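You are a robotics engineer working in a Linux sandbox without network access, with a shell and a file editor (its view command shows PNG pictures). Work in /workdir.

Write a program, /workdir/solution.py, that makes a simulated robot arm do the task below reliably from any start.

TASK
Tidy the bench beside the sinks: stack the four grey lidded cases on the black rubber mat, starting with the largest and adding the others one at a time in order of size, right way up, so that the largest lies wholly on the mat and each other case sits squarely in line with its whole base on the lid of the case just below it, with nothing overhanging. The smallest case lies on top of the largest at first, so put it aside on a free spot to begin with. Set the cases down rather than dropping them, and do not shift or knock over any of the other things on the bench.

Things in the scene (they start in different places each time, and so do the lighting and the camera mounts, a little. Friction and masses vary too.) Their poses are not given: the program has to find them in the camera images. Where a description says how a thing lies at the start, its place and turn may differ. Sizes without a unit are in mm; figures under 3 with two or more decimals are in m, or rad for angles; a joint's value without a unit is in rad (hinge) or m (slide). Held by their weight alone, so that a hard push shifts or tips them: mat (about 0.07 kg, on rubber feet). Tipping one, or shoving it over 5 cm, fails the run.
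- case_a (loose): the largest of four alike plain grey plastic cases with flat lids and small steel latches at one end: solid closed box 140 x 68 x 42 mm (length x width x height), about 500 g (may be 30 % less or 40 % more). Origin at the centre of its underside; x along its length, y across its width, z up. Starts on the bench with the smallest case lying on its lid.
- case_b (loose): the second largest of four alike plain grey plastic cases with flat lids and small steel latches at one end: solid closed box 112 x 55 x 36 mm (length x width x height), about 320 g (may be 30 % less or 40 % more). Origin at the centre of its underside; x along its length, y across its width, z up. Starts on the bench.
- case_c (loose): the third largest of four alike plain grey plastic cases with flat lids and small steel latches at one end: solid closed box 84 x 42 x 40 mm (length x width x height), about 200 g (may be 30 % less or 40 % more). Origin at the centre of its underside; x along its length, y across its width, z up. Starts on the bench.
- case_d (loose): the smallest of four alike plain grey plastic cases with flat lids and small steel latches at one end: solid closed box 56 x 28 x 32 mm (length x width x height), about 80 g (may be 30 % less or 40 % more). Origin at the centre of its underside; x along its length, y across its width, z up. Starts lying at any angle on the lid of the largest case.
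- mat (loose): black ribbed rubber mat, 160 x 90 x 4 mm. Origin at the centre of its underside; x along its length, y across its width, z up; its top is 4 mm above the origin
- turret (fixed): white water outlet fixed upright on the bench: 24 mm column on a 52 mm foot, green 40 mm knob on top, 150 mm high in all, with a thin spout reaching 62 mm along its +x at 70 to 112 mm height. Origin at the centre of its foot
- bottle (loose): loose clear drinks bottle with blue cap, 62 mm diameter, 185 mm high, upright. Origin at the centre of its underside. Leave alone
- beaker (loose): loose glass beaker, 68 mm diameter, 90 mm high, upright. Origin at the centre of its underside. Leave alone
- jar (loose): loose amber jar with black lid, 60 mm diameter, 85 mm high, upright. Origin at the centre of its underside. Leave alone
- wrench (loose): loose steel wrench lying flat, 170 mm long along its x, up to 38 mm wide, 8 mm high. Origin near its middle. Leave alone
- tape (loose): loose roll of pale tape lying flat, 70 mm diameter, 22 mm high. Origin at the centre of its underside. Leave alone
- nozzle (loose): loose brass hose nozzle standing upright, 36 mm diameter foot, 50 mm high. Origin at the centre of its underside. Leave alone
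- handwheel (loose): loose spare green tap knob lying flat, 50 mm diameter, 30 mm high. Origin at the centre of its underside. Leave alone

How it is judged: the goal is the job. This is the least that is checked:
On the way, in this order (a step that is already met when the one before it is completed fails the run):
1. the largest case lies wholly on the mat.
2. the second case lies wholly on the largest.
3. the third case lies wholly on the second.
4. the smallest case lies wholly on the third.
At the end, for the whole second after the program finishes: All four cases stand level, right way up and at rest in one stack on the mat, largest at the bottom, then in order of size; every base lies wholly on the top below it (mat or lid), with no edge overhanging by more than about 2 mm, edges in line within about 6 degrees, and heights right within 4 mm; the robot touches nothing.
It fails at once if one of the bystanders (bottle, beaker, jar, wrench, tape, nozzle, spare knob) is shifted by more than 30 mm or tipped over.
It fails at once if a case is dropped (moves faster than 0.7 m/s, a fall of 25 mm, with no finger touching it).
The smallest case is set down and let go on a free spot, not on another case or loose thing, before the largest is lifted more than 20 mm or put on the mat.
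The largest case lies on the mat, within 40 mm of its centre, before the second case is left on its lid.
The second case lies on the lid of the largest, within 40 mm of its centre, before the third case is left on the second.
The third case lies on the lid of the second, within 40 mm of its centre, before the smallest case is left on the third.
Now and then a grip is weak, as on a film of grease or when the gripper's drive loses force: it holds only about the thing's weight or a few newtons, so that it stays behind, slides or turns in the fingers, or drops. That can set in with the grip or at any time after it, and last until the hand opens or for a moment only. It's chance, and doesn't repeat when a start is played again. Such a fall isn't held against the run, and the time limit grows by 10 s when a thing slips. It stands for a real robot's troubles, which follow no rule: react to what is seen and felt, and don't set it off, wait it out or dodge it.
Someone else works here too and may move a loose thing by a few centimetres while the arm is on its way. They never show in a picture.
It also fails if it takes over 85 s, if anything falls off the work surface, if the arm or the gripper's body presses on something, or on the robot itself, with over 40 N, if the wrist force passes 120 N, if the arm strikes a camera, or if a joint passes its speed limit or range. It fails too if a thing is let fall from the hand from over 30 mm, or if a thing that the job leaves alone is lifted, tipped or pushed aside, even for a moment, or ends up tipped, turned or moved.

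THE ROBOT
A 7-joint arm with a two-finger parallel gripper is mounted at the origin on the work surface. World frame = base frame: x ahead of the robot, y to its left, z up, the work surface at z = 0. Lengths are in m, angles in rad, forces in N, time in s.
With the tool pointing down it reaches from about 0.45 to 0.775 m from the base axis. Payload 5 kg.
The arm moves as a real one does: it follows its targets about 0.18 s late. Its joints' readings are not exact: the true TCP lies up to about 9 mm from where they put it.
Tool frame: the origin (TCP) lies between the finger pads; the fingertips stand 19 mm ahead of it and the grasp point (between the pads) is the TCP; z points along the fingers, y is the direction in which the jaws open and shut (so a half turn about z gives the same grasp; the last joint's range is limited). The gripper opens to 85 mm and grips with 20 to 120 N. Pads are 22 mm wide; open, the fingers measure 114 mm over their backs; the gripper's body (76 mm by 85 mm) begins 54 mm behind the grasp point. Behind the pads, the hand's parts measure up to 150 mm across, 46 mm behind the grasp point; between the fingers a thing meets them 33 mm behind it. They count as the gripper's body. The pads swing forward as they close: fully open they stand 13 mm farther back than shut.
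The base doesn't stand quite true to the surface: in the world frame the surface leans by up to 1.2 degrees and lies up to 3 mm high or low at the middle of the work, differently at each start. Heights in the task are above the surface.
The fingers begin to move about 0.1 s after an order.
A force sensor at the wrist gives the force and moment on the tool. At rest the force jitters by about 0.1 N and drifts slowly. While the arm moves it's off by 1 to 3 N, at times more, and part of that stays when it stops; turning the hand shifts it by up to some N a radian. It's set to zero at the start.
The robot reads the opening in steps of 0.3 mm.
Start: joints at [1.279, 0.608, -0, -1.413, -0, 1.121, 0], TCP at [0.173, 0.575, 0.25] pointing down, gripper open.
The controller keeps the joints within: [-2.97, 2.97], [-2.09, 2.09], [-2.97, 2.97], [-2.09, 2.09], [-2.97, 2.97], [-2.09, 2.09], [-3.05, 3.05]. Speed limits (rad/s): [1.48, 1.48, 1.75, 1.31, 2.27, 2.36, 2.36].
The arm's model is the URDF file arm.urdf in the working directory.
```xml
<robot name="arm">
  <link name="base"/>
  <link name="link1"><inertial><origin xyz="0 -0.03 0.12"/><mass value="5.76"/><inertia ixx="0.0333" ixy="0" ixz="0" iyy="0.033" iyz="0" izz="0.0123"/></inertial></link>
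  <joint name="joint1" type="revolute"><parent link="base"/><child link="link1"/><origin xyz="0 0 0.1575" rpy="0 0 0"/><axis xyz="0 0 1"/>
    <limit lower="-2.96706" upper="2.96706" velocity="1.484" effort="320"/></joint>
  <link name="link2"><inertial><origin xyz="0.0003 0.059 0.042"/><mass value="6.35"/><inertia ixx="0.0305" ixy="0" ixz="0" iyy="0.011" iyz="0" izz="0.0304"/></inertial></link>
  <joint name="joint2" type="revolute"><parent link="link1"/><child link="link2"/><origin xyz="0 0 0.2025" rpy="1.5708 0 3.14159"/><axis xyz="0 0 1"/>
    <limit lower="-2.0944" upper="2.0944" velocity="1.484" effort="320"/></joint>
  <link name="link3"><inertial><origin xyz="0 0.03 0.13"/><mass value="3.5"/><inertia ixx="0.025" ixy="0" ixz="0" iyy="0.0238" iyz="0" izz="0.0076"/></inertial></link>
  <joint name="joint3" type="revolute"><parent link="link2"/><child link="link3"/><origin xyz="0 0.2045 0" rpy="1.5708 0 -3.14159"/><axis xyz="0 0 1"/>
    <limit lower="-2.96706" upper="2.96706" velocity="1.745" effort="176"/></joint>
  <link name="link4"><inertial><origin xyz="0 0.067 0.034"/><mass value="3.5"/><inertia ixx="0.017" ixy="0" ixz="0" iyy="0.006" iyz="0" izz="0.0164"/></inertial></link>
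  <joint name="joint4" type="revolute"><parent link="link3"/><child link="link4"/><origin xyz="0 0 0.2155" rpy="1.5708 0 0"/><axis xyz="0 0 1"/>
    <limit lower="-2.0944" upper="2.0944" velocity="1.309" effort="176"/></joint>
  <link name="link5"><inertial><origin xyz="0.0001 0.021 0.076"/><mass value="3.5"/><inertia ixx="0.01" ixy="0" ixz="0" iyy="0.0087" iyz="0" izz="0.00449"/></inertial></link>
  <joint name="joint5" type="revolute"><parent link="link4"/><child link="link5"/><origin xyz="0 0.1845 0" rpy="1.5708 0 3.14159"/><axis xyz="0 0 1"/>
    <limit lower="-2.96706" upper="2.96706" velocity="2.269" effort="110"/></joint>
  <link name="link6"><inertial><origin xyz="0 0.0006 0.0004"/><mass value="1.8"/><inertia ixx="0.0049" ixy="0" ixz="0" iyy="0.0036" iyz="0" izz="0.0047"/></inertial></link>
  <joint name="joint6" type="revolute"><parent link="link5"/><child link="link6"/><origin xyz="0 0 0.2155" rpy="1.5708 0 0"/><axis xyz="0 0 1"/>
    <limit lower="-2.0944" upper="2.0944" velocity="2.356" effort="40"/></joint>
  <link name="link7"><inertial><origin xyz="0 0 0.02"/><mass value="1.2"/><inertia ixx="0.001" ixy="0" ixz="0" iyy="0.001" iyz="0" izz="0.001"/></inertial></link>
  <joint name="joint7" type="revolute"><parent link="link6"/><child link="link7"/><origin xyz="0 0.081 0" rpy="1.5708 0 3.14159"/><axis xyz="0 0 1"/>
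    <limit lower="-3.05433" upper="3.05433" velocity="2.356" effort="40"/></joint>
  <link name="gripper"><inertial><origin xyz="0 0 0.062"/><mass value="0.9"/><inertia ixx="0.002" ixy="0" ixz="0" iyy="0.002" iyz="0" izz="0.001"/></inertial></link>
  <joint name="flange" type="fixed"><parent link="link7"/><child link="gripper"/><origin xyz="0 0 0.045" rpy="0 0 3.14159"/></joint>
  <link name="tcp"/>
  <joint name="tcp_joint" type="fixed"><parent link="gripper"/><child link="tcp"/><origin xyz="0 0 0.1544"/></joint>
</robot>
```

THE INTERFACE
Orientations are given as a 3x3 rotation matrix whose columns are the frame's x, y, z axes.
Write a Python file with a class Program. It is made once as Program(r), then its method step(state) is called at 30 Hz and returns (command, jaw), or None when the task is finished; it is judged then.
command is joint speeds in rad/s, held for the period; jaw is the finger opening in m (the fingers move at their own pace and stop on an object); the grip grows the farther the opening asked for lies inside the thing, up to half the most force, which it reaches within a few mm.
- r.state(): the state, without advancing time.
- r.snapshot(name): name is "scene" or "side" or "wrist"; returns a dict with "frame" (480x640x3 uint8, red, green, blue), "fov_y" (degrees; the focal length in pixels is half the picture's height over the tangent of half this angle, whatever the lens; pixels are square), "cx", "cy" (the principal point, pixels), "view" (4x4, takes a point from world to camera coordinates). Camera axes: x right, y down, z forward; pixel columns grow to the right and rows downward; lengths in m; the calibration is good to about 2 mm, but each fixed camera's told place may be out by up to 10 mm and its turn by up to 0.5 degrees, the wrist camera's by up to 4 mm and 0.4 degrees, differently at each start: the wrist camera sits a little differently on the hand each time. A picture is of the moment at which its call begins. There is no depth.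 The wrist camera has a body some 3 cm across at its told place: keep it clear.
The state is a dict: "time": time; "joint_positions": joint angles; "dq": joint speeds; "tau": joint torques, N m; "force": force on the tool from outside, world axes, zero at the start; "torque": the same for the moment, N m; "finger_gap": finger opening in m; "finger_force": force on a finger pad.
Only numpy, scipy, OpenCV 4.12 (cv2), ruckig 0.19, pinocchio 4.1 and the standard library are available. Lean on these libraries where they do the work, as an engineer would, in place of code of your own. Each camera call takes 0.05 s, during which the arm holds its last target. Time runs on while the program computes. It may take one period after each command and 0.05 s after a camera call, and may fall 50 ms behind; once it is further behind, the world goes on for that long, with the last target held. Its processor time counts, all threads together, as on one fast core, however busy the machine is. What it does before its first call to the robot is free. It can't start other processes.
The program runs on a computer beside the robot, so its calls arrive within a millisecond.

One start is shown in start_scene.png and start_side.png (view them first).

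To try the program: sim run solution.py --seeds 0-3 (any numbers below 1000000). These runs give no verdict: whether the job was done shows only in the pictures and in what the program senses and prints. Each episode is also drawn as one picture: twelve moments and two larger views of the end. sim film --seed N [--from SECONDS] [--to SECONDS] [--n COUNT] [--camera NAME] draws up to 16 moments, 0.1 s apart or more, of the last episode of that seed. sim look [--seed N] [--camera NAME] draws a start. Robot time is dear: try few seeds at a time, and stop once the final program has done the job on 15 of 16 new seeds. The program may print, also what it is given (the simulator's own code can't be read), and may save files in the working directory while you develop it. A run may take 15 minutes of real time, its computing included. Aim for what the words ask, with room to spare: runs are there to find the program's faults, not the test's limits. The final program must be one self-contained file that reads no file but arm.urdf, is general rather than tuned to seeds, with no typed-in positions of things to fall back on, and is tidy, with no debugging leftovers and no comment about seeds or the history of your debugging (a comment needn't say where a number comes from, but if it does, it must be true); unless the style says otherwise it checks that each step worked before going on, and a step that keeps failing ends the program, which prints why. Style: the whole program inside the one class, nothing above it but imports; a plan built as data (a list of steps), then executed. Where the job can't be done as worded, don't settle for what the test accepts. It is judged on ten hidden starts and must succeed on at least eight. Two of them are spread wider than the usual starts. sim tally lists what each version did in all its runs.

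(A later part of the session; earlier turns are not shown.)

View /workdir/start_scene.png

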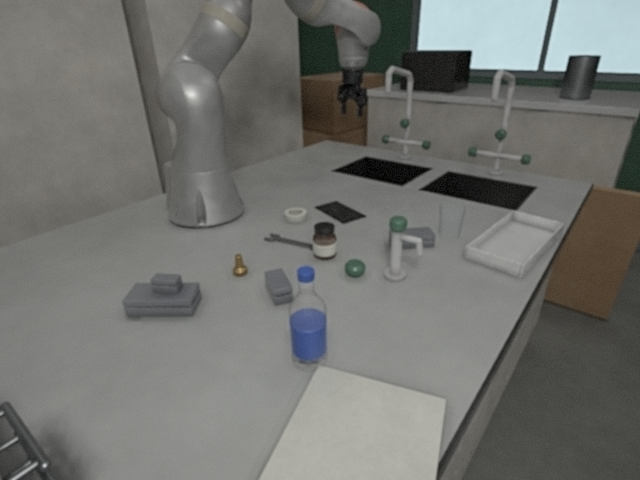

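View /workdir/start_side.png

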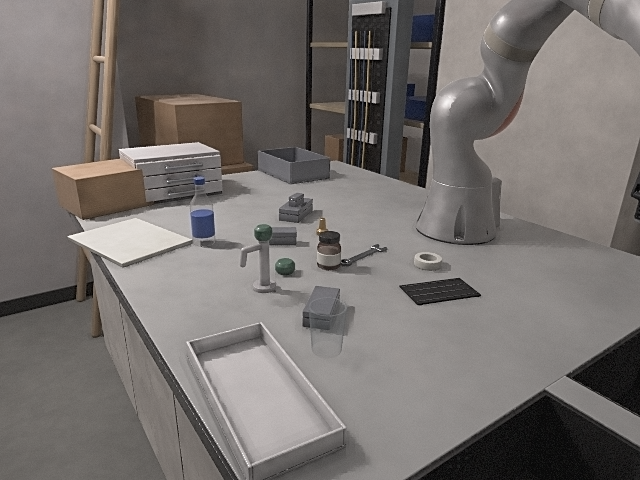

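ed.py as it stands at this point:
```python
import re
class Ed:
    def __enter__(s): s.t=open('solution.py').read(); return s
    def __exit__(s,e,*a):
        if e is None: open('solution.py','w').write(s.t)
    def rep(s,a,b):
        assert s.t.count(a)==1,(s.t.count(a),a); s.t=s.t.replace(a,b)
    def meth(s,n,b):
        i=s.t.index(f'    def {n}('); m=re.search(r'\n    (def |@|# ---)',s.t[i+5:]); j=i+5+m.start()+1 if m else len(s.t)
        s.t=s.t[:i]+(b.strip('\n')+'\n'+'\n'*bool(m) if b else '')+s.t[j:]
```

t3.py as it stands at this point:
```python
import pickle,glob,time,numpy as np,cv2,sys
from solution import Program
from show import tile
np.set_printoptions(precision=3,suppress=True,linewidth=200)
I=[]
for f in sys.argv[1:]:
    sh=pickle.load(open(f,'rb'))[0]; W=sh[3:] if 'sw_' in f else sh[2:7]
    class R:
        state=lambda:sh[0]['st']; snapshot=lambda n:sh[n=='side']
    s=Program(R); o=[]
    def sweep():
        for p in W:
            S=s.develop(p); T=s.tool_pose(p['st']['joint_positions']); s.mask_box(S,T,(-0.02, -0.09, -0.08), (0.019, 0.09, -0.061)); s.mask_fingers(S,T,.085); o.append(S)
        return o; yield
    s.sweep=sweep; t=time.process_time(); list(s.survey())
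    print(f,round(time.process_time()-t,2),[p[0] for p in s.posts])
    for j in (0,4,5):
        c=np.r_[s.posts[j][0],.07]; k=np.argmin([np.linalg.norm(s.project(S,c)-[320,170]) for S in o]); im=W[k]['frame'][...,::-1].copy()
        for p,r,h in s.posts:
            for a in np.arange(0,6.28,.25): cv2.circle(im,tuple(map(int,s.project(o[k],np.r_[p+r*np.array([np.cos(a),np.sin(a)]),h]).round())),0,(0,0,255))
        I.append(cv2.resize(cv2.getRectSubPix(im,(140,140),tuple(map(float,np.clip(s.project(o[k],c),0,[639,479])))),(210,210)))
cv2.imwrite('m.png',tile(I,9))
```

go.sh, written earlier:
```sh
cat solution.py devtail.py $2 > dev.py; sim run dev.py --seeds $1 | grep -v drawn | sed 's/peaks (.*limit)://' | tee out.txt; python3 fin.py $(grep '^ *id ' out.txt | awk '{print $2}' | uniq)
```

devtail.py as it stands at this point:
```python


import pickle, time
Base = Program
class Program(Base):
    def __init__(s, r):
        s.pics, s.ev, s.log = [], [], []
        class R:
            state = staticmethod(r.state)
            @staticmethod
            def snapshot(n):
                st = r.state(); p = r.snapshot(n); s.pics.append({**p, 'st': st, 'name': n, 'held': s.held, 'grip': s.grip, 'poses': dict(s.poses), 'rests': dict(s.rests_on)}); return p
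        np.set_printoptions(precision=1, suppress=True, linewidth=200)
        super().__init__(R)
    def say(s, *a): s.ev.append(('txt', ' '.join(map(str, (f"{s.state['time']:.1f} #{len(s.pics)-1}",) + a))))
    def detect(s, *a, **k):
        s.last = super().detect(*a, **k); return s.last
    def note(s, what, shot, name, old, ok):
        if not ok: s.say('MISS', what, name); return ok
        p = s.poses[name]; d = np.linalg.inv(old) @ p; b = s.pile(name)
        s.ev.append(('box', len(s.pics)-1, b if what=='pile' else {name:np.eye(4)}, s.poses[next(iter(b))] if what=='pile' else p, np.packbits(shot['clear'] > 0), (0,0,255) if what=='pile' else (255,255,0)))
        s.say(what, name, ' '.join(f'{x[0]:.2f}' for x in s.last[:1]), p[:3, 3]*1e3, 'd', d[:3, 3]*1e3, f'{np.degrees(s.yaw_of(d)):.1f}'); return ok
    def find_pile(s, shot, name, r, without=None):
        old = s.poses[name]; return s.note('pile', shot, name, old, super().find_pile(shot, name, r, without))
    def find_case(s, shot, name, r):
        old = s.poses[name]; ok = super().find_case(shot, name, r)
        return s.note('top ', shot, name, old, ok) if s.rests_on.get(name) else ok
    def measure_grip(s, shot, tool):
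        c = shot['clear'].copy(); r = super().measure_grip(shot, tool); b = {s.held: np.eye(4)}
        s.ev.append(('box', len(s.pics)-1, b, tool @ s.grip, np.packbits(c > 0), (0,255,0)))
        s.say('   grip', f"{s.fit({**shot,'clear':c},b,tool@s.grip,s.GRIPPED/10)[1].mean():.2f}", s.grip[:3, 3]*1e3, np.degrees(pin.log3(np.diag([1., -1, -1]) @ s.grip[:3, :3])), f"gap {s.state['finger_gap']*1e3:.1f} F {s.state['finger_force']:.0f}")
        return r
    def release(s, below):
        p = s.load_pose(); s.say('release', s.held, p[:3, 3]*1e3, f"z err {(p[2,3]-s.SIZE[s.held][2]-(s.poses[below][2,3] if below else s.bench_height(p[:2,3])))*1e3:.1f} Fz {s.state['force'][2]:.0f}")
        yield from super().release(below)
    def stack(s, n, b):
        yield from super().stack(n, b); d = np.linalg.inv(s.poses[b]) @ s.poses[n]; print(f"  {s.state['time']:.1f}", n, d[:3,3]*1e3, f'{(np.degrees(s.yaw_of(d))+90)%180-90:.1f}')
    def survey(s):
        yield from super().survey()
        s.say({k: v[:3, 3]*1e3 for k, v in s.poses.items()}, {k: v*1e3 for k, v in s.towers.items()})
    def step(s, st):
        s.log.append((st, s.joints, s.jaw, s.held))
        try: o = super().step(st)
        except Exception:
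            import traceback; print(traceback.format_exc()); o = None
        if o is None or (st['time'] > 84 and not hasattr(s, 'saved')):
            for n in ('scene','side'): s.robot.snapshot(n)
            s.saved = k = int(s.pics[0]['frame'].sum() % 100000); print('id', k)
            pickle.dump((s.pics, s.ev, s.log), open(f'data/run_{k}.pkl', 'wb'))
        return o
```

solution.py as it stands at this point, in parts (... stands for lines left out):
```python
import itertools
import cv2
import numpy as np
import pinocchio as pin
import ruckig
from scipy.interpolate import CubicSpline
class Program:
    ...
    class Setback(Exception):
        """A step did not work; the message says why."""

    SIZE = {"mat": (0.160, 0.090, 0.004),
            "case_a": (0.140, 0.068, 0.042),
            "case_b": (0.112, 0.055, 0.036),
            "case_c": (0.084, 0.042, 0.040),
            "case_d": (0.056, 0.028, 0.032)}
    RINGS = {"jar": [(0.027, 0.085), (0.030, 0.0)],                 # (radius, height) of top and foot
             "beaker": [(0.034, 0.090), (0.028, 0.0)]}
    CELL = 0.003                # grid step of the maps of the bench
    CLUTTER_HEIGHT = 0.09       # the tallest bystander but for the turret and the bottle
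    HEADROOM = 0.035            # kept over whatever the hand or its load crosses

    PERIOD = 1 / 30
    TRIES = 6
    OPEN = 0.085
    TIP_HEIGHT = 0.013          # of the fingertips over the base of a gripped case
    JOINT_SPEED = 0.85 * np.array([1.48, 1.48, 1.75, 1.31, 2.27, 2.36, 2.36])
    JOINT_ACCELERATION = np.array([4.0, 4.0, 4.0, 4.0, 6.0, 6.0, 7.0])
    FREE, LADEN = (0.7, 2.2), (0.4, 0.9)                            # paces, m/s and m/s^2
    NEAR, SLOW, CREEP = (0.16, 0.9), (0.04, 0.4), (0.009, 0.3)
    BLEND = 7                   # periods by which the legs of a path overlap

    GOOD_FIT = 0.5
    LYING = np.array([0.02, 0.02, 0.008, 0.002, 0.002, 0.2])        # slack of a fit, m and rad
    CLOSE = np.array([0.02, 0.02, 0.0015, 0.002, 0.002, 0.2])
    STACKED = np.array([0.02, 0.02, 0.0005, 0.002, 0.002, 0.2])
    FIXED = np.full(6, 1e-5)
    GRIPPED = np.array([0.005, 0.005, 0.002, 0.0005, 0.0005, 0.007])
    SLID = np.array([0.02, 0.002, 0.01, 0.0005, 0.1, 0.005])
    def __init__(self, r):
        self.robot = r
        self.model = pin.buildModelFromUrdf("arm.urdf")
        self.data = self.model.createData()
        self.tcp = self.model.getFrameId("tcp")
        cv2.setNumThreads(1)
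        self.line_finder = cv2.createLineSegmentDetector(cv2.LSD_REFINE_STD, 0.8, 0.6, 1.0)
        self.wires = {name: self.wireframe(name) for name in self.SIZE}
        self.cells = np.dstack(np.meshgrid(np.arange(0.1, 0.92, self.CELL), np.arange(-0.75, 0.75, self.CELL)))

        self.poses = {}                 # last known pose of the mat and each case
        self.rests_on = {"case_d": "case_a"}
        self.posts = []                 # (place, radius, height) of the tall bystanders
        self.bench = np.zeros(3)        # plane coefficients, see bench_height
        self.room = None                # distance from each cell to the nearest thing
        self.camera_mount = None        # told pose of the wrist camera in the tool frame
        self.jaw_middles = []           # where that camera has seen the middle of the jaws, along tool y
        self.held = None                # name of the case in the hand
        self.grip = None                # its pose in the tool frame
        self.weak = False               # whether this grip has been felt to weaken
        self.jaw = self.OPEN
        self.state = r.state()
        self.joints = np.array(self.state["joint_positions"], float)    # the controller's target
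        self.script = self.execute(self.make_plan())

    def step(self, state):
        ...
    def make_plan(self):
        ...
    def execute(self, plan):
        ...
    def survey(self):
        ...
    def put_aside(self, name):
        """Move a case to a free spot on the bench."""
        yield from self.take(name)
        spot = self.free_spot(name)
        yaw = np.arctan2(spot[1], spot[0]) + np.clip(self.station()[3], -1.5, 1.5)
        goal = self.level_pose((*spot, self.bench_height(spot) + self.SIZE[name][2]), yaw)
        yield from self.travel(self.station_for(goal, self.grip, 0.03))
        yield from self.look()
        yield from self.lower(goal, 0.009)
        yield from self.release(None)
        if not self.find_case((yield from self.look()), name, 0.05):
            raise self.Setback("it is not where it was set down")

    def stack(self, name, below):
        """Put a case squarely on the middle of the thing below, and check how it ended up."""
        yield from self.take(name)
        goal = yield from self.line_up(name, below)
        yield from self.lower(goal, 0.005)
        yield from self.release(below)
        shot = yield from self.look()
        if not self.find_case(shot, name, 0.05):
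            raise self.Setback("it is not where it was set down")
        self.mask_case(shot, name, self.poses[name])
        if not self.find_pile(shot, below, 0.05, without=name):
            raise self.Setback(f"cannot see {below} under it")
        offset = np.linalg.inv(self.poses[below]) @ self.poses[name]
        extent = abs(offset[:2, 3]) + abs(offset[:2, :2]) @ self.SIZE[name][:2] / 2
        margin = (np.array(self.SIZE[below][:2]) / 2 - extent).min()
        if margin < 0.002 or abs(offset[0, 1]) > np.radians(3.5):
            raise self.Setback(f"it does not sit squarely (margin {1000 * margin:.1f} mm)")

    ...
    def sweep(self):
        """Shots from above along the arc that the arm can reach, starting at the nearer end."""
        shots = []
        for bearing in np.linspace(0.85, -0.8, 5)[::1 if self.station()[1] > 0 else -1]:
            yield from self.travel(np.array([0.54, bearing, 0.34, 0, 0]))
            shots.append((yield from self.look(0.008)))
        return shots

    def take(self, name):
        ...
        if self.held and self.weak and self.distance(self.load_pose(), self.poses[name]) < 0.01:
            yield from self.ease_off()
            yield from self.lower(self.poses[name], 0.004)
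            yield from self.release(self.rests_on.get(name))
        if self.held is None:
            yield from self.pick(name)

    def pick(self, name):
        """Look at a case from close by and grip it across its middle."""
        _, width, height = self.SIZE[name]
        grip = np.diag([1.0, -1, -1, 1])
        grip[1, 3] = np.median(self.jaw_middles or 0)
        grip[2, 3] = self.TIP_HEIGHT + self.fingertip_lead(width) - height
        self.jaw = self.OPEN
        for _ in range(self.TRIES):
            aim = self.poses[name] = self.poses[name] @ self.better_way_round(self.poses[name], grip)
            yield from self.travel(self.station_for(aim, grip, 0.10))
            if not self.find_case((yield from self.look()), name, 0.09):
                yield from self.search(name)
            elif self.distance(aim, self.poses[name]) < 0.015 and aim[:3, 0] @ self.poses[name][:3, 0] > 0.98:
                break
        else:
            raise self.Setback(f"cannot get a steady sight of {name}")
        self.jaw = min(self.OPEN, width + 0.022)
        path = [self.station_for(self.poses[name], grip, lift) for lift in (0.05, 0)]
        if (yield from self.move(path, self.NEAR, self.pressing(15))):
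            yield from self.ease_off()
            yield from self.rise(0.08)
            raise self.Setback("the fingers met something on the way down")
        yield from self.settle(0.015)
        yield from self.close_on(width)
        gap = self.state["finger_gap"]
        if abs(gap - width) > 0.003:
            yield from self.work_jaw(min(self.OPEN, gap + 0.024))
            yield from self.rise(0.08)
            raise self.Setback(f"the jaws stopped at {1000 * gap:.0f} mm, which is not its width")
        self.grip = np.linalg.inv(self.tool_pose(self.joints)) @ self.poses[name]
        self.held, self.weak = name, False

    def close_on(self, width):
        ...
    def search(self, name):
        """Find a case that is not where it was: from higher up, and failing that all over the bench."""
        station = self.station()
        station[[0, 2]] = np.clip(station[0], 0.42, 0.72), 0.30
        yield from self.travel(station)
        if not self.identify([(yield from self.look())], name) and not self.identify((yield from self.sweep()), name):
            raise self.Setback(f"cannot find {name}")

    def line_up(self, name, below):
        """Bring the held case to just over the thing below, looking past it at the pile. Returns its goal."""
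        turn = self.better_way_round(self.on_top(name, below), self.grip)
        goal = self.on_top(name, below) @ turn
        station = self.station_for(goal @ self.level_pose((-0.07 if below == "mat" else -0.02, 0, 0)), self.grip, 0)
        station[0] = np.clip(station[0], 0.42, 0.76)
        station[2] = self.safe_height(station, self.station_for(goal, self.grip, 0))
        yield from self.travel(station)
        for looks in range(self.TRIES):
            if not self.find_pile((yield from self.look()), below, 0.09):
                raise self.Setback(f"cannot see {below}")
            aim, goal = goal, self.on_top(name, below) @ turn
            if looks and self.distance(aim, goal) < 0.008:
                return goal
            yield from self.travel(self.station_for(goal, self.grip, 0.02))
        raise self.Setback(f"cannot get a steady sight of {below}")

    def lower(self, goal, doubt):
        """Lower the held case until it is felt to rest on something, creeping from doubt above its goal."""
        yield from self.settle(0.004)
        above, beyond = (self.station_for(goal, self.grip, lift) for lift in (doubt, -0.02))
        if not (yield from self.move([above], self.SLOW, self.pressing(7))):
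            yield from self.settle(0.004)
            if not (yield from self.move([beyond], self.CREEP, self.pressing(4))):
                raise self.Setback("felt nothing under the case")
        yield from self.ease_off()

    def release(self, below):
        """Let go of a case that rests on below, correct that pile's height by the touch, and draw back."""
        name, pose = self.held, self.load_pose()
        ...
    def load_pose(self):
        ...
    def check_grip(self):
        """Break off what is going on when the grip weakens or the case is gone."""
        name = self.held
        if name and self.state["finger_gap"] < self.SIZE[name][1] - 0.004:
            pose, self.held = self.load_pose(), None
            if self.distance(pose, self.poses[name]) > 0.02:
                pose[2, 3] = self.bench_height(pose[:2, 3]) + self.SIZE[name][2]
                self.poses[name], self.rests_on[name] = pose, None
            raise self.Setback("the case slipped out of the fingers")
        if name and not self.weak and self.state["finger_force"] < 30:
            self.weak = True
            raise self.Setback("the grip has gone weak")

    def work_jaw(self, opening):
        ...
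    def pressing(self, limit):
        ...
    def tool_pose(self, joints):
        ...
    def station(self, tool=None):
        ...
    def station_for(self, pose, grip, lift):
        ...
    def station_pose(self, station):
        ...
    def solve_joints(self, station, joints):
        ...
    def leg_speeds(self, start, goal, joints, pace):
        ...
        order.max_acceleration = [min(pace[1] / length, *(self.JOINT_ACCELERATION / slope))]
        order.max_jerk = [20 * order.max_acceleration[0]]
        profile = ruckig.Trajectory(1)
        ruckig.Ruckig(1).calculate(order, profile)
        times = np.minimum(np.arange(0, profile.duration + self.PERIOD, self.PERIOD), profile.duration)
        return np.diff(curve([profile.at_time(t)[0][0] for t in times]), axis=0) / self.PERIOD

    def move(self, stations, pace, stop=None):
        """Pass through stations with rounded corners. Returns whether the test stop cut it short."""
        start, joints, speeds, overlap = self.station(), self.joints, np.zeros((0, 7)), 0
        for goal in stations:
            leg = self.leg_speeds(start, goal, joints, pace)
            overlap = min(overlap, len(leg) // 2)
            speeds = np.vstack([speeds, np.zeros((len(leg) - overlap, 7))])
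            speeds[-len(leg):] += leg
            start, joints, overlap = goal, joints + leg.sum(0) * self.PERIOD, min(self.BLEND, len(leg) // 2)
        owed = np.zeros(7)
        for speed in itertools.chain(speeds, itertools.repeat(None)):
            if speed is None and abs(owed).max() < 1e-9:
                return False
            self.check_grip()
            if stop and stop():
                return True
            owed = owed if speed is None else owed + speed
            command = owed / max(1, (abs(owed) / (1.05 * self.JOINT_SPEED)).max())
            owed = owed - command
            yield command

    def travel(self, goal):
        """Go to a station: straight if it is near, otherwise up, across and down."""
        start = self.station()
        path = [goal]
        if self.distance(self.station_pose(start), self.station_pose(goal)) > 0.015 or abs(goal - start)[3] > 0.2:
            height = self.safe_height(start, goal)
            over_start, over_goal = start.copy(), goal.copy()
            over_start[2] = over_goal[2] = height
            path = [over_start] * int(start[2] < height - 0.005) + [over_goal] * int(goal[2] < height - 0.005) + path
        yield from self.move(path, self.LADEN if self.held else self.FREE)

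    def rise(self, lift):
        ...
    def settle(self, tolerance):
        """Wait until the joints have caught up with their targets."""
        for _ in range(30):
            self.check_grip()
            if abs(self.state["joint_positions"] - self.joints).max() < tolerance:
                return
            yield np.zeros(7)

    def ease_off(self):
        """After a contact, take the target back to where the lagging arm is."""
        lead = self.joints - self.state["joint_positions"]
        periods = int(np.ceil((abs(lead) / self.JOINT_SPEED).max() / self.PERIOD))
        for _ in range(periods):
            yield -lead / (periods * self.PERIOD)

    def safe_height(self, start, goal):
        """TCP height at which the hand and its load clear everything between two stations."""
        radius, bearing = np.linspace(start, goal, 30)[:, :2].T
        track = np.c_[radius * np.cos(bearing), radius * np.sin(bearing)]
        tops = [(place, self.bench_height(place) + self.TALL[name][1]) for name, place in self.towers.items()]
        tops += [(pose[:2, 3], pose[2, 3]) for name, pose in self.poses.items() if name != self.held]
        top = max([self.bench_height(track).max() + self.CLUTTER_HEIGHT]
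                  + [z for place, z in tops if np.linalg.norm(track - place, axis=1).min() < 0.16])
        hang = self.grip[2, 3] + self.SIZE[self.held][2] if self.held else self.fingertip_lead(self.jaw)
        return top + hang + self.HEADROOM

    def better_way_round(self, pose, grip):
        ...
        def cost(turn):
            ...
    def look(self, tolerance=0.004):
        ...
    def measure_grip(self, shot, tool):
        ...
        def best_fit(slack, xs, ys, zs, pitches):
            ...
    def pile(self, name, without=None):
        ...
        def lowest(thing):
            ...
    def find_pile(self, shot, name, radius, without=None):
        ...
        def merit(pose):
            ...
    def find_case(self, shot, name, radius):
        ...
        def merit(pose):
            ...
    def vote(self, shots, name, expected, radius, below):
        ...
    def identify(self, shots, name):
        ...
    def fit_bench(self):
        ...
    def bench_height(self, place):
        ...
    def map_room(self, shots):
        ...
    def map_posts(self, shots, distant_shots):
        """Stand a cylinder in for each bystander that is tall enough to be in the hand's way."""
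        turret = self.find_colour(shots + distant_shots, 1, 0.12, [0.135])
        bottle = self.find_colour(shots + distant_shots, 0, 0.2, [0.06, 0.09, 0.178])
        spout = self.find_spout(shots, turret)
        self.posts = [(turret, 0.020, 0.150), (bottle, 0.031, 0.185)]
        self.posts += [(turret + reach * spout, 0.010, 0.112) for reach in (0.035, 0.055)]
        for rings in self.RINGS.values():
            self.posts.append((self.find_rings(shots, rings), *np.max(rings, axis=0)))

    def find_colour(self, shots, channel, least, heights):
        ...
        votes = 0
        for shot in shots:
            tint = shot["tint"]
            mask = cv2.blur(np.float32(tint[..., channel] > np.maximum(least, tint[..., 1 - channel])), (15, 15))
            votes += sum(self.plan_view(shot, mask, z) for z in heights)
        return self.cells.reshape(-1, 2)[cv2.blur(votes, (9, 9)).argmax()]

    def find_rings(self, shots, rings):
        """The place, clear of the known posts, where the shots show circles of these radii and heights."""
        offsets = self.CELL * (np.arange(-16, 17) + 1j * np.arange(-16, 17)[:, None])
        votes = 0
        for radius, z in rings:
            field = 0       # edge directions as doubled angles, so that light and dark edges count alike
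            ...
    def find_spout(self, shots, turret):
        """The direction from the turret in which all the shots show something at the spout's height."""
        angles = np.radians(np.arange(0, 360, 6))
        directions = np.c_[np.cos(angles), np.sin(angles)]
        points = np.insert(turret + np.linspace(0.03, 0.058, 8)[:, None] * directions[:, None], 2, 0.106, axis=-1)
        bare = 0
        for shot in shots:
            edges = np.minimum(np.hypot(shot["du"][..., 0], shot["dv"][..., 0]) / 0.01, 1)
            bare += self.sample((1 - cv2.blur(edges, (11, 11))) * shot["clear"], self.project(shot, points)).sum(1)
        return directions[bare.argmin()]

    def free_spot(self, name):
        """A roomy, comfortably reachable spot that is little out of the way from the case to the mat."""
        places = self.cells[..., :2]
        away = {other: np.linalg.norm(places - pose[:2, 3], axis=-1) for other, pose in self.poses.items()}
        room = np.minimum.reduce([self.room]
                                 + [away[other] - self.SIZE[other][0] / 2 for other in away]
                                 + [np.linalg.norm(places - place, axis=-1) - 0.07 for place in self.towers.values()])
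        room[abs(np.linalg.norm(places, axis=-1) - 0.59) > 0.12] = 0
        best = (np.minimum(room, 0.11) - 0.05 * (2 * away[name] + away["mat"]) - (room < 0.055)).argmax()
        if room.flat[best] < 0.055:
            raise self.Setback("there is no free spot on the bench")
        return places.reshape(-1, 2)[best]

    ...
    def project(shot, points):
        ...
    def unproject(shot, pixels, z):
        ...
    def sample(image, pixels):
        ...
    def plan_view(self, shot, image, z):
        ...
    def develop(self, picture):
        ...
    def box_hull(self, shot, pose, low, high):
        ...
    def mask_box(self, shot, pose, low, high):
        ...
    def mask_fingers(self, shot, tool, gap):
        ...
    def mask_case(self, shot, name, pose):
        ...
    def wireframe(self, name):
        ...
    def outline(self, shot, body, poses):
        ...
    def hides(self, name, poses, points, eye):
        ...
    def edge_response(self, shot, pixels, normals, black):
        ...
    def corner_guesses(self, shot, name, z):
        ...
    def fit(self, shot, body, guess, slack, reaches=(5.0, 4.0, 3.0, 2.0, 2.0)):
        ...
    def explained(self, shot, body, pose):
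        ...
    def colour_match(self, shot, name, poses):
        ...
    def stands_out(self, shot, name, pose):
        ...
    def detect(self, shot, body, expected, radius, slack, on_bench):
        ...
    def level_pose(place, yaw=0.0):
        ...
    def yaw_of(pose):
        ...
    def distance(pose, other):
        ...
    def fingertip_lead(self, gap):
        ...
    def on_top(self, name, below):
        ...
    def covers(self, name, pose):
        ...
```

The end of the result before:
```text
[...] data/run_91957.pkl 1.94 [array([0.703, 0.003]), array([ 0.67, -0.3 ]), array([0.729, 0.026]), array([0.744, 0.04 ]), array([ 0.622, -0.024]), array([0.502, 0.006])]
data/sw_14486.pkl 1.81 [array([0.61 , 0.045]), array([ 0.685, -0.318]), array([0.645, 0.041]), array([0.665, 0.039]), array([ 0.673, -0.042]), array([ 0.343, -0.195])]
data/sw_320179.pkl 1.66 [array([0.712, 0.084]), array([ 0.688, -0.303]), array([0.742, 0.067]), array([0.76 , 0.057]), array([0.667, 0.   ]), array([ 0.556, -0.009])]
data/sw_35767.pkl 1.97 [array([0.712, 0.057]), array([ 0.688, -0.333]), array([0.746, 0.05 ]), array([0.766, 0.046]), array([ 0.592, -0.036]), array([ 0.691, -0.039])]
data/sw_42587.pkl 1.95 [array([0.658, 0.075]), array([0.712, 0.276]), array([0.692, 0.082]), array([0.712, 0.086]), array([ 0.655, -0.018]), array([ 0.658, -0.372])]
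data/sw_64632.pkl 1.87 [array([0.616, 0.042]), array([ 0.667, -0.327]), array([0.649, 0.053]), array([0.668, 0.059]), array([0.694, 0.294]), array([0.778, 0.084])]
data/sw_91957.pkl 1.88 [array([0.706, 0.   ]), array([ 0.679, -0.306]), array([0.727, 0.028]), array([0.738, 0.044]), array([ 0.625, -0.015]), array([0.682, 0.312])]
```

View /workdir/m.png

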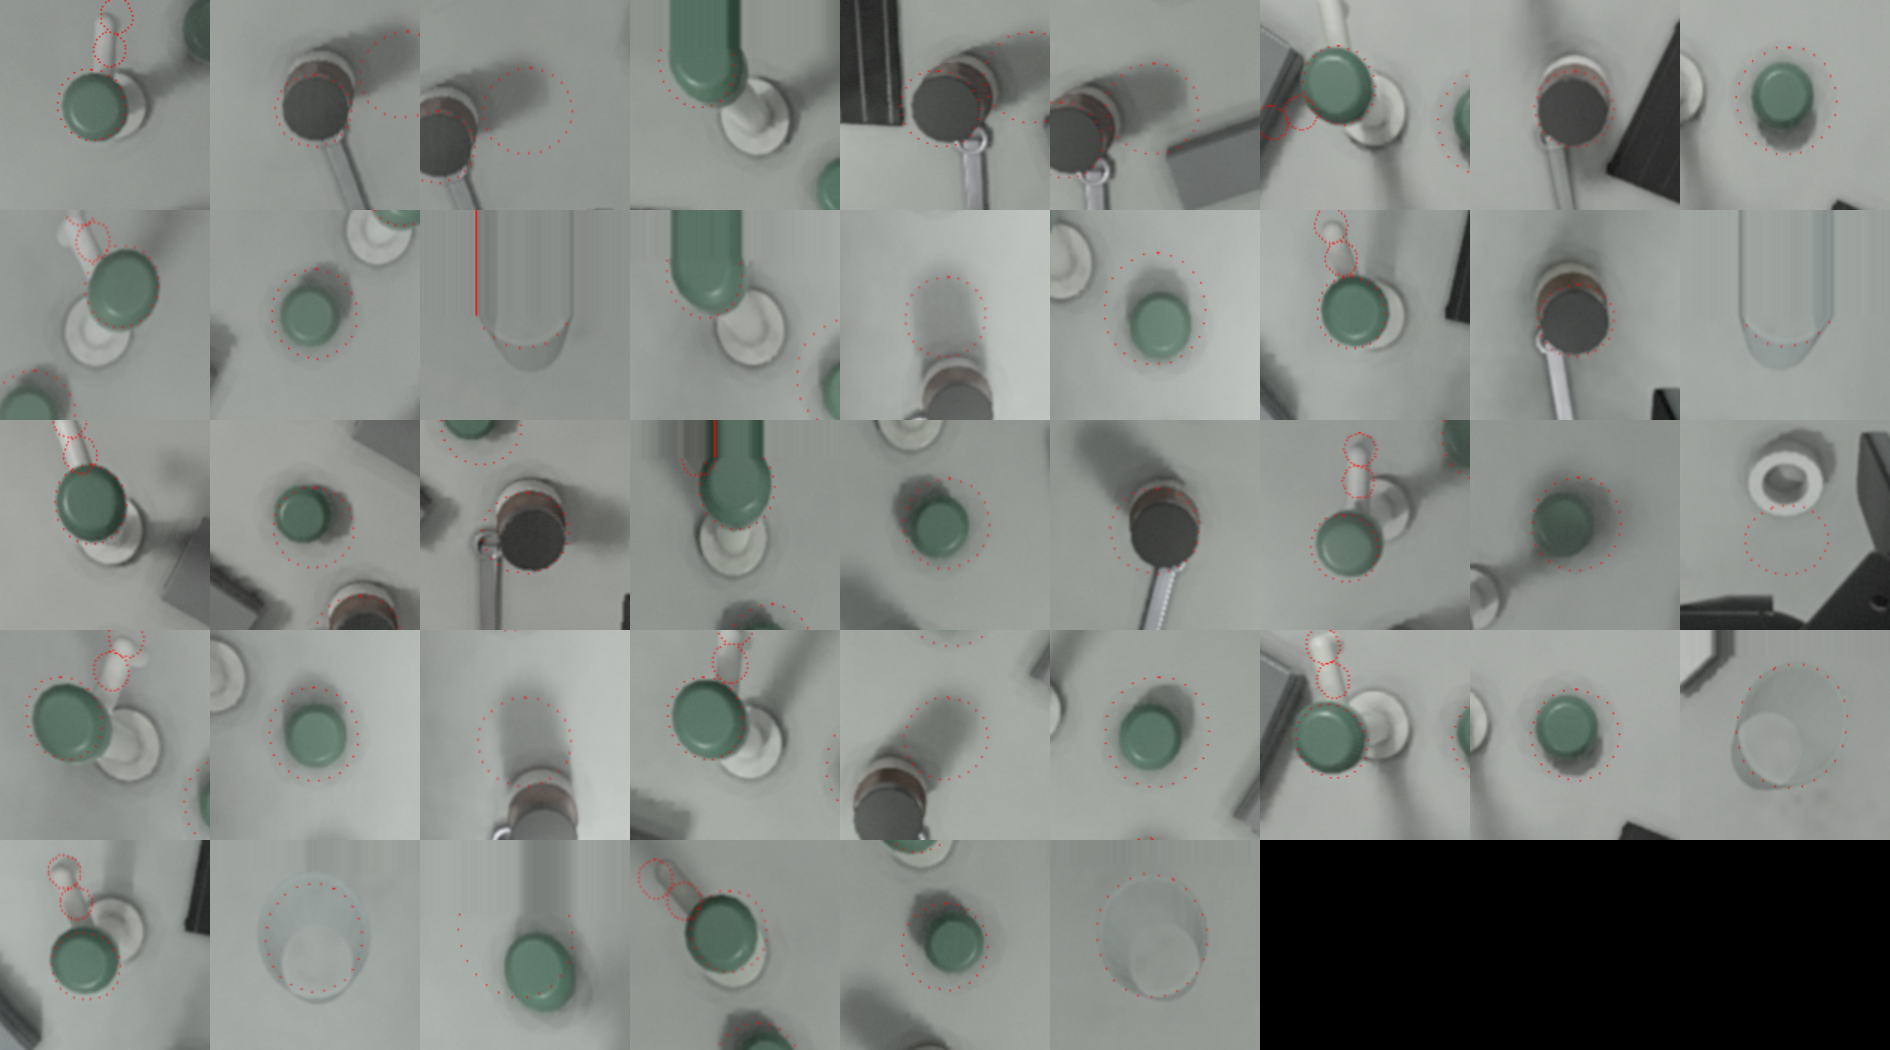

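```bash
cd /workdir; python3 - <<'E'
from ed import Ed
with Ed() as e:
    e.rep('''        for rings in self.RINGS.values():
            self.posts.append((self.find_rings(shots, rings), *np.max(rings, axis=0)))
''','''        self.posts.append((self.find_rim(shots, 0.027, 0.085, (0.0, 0.6)), 0.030, 0.085))     # the jar's black lid
        self.posts.append((self.find_rim(shots, 0.034, 0.090, (0.8, 1.2)), 0.034, 0.090))     # the clear beaker
''')
    e.rep('''    RINGS = {"jar": [(0.027, 0.085), (0.030, 0.0)],                 # (radius, height) of top and foot
             "beaker": [(0.034, 0.090), (0.028, 0.0)]}
''','')
    e.meth('find_rings','''
    def find_rim(self, shots, radius, z, brightness):
        """The place, clear of the known posts, of a circle at height z around this range of brightness."""
        field = alike = seen = 0
        for shot in shots:
            grey = self.plan_view(shot, shot["grey"], z)
            clear = cv2.erode(self.plan_view(shot, shot["clear"], z), None, iterations=2)
            du, dv = (cv2.Sobel(grey, -1, *order) for order in ((1, 0), (0, 1)))
            field += clear * (du + 1j * dv) ** 2 / (du ** 2 + dv ** 2 + 0.003)      # doubled edge directions
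            green = self.plan_view(shot, shot["tint"], z)[..., 1] > 0.08
            alike += clear * ((brightness[0] <= grey) & (grey < brightness[1]) & ~green)
            seen += clear
        offsets = self.CELL * (np.arange(-16, 17) + 1j * np.arange(-16, 17)[:, None])
        ring = np.exp(-((abs(offsets) - radius) / 0.003) ** 2 + 2j * np.angle(offsets))
        field /= np.sqrt(seen + 0.5)
        votes = cv2.filter2D(field.real, -1, ring.real) + cv2.filter2D(field.imag, -1, ring.imag)
        disc = np.float32(abs(offsets) < radius)
        votes *= (cv2.filter2D(alike, -1, disc) / (cv2.filter2D(seen, -1, disc) + 1)) ** 4
        for place, _, _ in self.posts:
            votes[np.linalg.norm(self.cells - place, axis=-1) < 0.07] = 0
        return self.cells.reshape(-1, 2)[votes.argmax()]
''')
    e.rep('[0.54, bearing, 0.34, 0, 0]','[0.59, bearing, 0.37, 0, 0]')
    e.rep('''            bare += self.sample((1 - cv2.blur(edges, (11, 11))) * shot["clear"], self.project(shot, points)).sum(1)
''','''            unlike = 1 - cv2.blur(edges, (11, 11)) * (shot["grey"] > 0.75) * (shot["tint"][..., 0] < 0.015)
            bare += self.sample(unlike * shot["clear"], self.project(shot, points)).sum(1)
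''')
    e.rep('show something at the','show something white at the')
E
python3 t3.py data/*.pkl | cut -c1-30
```

View /workdir/m.png

```text
data/run_14486.pkl 1.82 [array
data/run_22958.pkl 2.1 [array(
data/run_42587.pkl 1.98 [array
data/run_44676.pkl 1.74 [array
data/run_57757.pkl 1.7 [array(
data/run_64632.pkl 1.79 [array
data/run_67510.pkl 2.05 [array
data/run_91957.pkl 1.87 [array
data/sw_14486.pkl 1.72 [array(
data/sw_320179.pkl 1.65 [array
data/sw_35767.pkl 1.96 [array(
data/sw_42587.pkl 1.97 [array(
data/sw_64632.pkl 1.96 [array(
data/sw_91957.pkl 2.08 [array(
```

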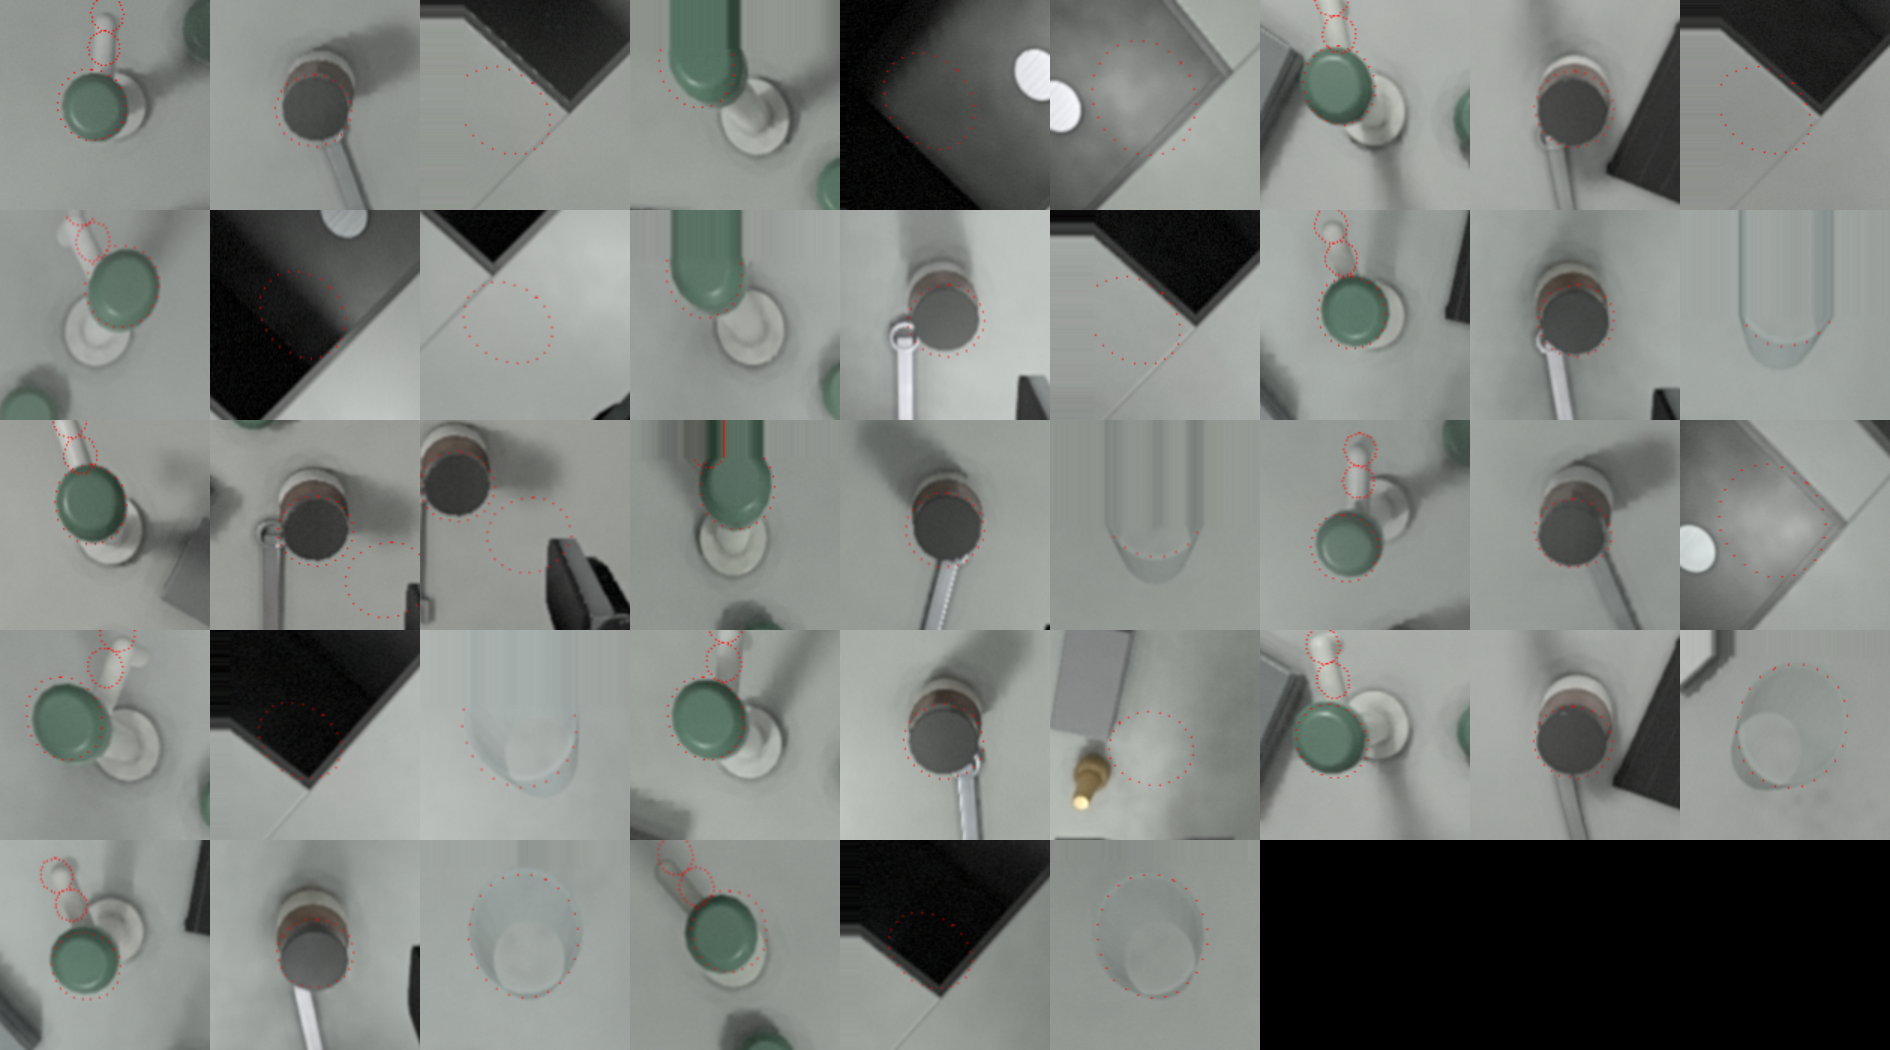

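```bash
cd /workdir; python3 - <<'E'
from ed import Ed
with Ed() as e:
    e.rep('''        field /= np.sqrt(seen + 0.5)
''','')
    e.rep('''/ (cv2.filter2D(seen, -1, disc) + 1)) ** 4
''','''/ cv2.filter2D(np.maximum(seen, 2), -1, disc)) ** 3
        votes *= cv2.filter2D(np.float32(self.room == 0), -1, disc) > 0.15 * disc.sum()
''')
    # ---- clearance planning
    e.meth('better_way_round','''
    def clearance(self, tool):
        """The least horizontal gap between the hand, with its camera, and the posts that reach up to it."""
        gaps = [1.0]
        for place, radius, height in self.posts:
            x, y, z = (np.r_[place, self.bench_height(place) + height] - tool[:3, 3]) @ tool[:3, :3]
            gaps += [np.hypot(max(abs(x - mid_x) - half_x, 0), max(abs(y - mid_y) - half_y, 0)) - radius
                     for mid_x, mid_y, half_x, half_y, behind in self.HAND if -z > behind - 0.006]
        return min(gaps)

    def approach(self, pose, grip, nudges=((0, 0),)):
        """The (cost, pose) among a pose's nudges and half turns that keeps the hand clear and turns it least."""
        twist_now, options = self.station()[3], []
        for (x, y), turn in itertools.product(nudges, (0, np.pi)):
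            option = pose @ self.level_pose((x, y, 0), turn)
            tool = option @ np.linalg.inv(grip)
            radius, _, _, twist, _ = self.station(tool)
            crowding = max(0, 0.016 - self.clearance(tool))
            stretch = max(0, abs(radius - 0.07 * np.cos(twist) - 0.59) - 0.17) if self.held else 0
            turning = abs(twist - twist_now) + 0.5 * abs(twist) + 1000 * (abs(twist) > 2.95)
            options.append((turning + 1e5 * crowding ** 2 + 50 * stretch + 500 * np.hypot(x, y), option))
        return min(options, key=lambda option: option[0])

    def seat(self, name, below, grip):
        """The (cost, pose) of a case on the thing below: central, or a little off where the hand needs the room."""
        play = 0.3 * (np.array(self.SIZE[below][:2]) - self.SIZE[name][:2]) - 0.001
        nudges = list(itertools.product((0, -play[0], play[0]), (0, -play[1], play[1])))
        return self.approach(self.on_top(name, below), grip, nudges)

    def choose_grip(self, name, below):
        """The (pose, grip) for taking a case: across its middle, or off it if posts crowd the pick or the seat."""
        length, width, height = self.SIZE[name]
        options = []
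        for shift in np.arange(0, length / 2 - 0.022, 0.011):
            grip = np.diag([1.0, -1, -1, 1])
            grip[:3, 3] = -shift, np.median(self.jaw_middles or 0), self.TIP_HEIGHT + self.fingertip_lead(width) - height
            cost, pose = self.approach(self.poses[name], grip)
            options.append((cost + 200 * shift + (self.seat(name, below, grip)[0] if below else 0), pose, grip))
        return min(options, key=lambda option: option[0])[1:]
''')
    e.rep('''    JOINT_SPEED =''','''    HAND = [(0.0, 0.0, 0.012, 0.057, -0.019),       # fingers: centre and half size in x and y, start behind the TCP
            (0.0, 0.0, 0.018, 0.074, 0.020),        # finger linkage
            (0.0, 0.0, 0.040, 0.043, 0.054),        # gripper body
            (0.076, 0.014, 0.025, 0.025, 0.095)]    # wrist camera
    JOINT_SPEED =''')
    e.rep('''        tops = [(place, self.bench_height(place) + self.TALL[name][1]) for name, place in self.towers.items()]''','''        tops = [(place, self.bench_height(place) + height) for place, _, height in self.posts]''')
    e.rep('places = self.cells[..., :2]\n','places = self.cells\n')
    e.rep('- 0.07 for place in self.towers.values()]','- radius - 0.05 for place, radius, _ in self.posts]')
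    e.rep('''        grip = np.diag([1.0, -1, -1, 1])
        grip[1, 3] = np.median(self.jaw_middles or 0)
        grip[2, 3] = self.TIP_HEIGHT + self.fingertip_lead(width) - height
''','')
    e.rep('''    def pick(self, name):
        """Look at a case from close by and grip it across its middle."""
        _, width, height = self.SIZE[name]''','''    def pick(self, name, below):
        """Look at a case from close by and grip it across its width."""
        width = self.SIZE[name][1]''')
    e.rep('''            aim = self.poses[name] = self.poses[name] @ self.better_way_round(self.poses[name], grip)
''','''            aim, grip = self.choose_grip(name, below)
            self.poses[name] = aim
''')
    e.rep('''        if (yield from self.move(path, self.NEAR, self.pressing(15))):
            yield from self.ease_off()
''','''        pace = self.NEAR if self.clearance(self.station_pose(path[-1])) > 0.008 else self.WARY
        if (yield from self.feel_down([(path, pace)], 12)):
''')
    e.rep('''        yield from self.settle(0.015)
''','')
    e.rep('self.held, self.weak = name, False','self.held, self.weak, self.regrip = name, False, False')
    e.rep('''        self.jaw = self.OPEN
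        self.state''','''        self.regrip = False             # whether the case must be put back and gripped anew
        self.jaw = self.OPEN
        self.state''')
    e.meth('take','''
    def take(self, name, below):
        """Get a case in hand to go onto below, first putting it back where it came from if its grip will not do."""
        if self.held and self.regrip:
            home = self.approach(self.poses[name], self.grip)[1]
            if self.distance(self.load_pose(), home) < 0.01:
                yield from self.ease_off()
            if self.distance(self.load_pose(), home) > 0.01 or self.load_pose()[2, 3] > home[2, 3] + 0.02:
                yield from self.travel(self.station_for(home, self.grip, 0.02))
            yield from self.lower(home, 0.006)
            yield from self.release(self.rests_on.get(name))
        if self.held is None:
            yield from self.pick(name, below)
''')
    e.rep('''            self.weak = True
''','''            self.weak = True
            self.regrip |= self.distance(self.load_pose(), self.poses[name]) < 0.01
''')
    e.rep('''        yield from self.take(name)
        spot''','''        yield from self.take(name, None)
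        spot''')
    e.rep('''        yield from self.take(name)
        goal = yield from self.line_up(name, below)
        yield from self.lower(goal, 0.005)
''','''        yield from self.take(name, below)
        goal = yield from self.line_up(name, below)
        yield from self.lower(goal, 0.004)
        if self.load_pose()[2, 3] > goal[2, 3] + 0.014:
            self.regrip = True
            raise self.Setback("met something before the case was down")
''')
    e.rep('self.lower(goal, 0.009)','self.lower(goal, 0.007)')
    e.rep('self.station_for(goal, self.grip, 0.03)','self.station_for(goal, self.grip, 0.025)')
    e.meth('line_up','''
    def line_up(self, name, below):
        """Bring the held case to just over the thing below, looking past it at the pile. Returns its goal."""
        goal = self.seat(name, below, self.grip)[1]
        station = self.station_for(goal @ self.level_pose((-0.07 if below == "mat" else -0.03, 0, 0)), self.grip, 0)
        station[0] = np.clip(station[0], 0.42, 0.76)
        station[2] = self.safe_height(station, self.station_for(goal, self.grip, 0))
        for looks in range(self.TRIES):
            yield from self.travel(station)
            before = self.poses[below]
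            if not self.find_pile((yield from self.look()), below, 0.09):
                raise self.Setback(f"cannot see {below}")
            if looks and self.distance(before, self.poses[below]) < 0.006:
                return self.level_pose((self.poses[below] - before)[:3, 3] / 2) @ goal
            goal = self.seat(name, below, self.grip)[1]
            room = self.clearance(goal @ np.linalg.inv(self.grip))
            if room < 0.003 and self.choose_grip(name, below)[1][0, 3] < self.grip[0, 3] - 0.015:
                self.regrip = True
                raise self.Setback("with this grip there is no room for the hand")
            station = self.station_for(goal, self.grip, 0.02 if room > 0.008 else 0.06)
        raise self.Setback(f"cannot get a steady sight of {below}")
''')
    e.meth('lower','''
    def lower(self, goal, doubt):
        """Lower the held case until it is felt to rest on something, creeping from doubt above its goal."""
        yield from self.settle(0.004)
        above, beyond = (self.station_for(goal, self.grip, lift) for lift in (doubt, -0.02))
        if not (yield from self.feel_down([([above], self.SLOW), ([beyond], self.CREEP)], 4.5)):
            raise self.Setback("felt nothing under the case")
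''')
    e.rep('''    def ease_off(self):''','''    def feel_down(self, moves, limit):
        """Make (stations, pace) moves until the upward force grows by limit. Returns whether it did."""
        touching = self.pressing(limit)
        for speeds in itertools.chain(*(self.move(*move) for move in moves), self.settle(0.008)):
            yield speeds
            if touching():
                yield from self.ease_off()
                return True
        return False

    def ease_off(self):''')
    e.rep('def move(self, stations, pace, stop=None):','def move(self, stations, pace):')
    e.rep(' Returns whether the test stop cut it short.','')
    a=e.t.index('        owed = np.zeros(7)'); b=e.t.index('    def travel')
    e.t=e.t[:a]+'''        owed, pending = np.zeros(7), list(speeds)
        while pending or abs(owed).max() > 1e-9:
            self.check_grip()
            owed = owed + (pending.pop(0) if pending else 0)
            command = owed / max(1, (abs(owed) / (1.05 * self.JOINT_SPEED)).max())
            owed = owed - command
            yield command

'''+e.t[b:]
    e.rep('NEAR, SLOW, CREEP = (0.16, 0.9), (0.04, 0.4), (0.009, 0.3)','NEAR, WARY = (0.16, 0.9), (0.045, 0.5)\n    SLOW, CREEP = (0.025, 0.5), (0.009, 0.5)')
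t=open('devtail.py').read()
t=t.replace("{k: v*1e3 for k, v in s.towers.items()}","[p[0]*1e3 for p in s.posts]")
t=t.replace("Fz {s.state['force'][2]:.0f}\"","Fz {s.state['force'][2]:.0f} clear {s.clearance(s.tool_pose(s.joints))*1e3:.0f}\"")
open('devtail.py','w').write(t)
E
sh go.sh 3-4; sh go.sh 0
```

```text
seed 3: ran (76.03 s, 4.1 s of it while the program computed)
   {'wrist_N': 33.67, 'joint_speed': 0.74}; upsets: ['mat was moved 25 mm at 11.8 s']
  printed:
    21.7 s, stack case_a mat: with this grip there is no room for the hand
      36.6 case_a [ 6.8 -5.2 42.1] -0.3
    48.2 s, stack case_b case_a: it does not sit squarely (margin 1.5 mm)
      56.9 case_b [ 0.1 -3.6 36. ] 0.1
      65.3 case_c [ 0.1 -2.2 39.9] 0.1
      74.3 case_d [ 2.7 -0.  32. ] -0.1
    All four cases are stacked on the mat.
    id 74318
seed 4: ran (56.43 s, 3.02 s of it while the program computed)
   {'wrist_N': 33.97, 'joint_speed': 0.81}
  printed:
      24.4 case_a [ 1.  -0.5 42. ] 0.2
      33.5 case_b [ 2.2  0.4 36. ] -0.1
      45.2 case_c [ 0.2  0.2 39.9] 0.8
      54.7 case_d [ 0.9 -0.8 31.9] -2.9
    All four cases are stacked on the mat.
    id 57757
2 run
seed 0: ran (59.28 s, 3.77 s of it while the program computed)
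   {'wrist_N': 21.46, 'joint_speed': 0.78}
  printed:
      24.5 case_a [ 2.7 -0.  41.9] -0.2
      37.0 case_b [ 0.4  0.4 36. ] 0.0
      46.5 case_c [-0.2 -0.1 40. ] -0.5
      57.5 case_d [ 0.2  0.4 31.9] -1.3
    All four cases are stacked on the mat.
    id 95973
1 run
```

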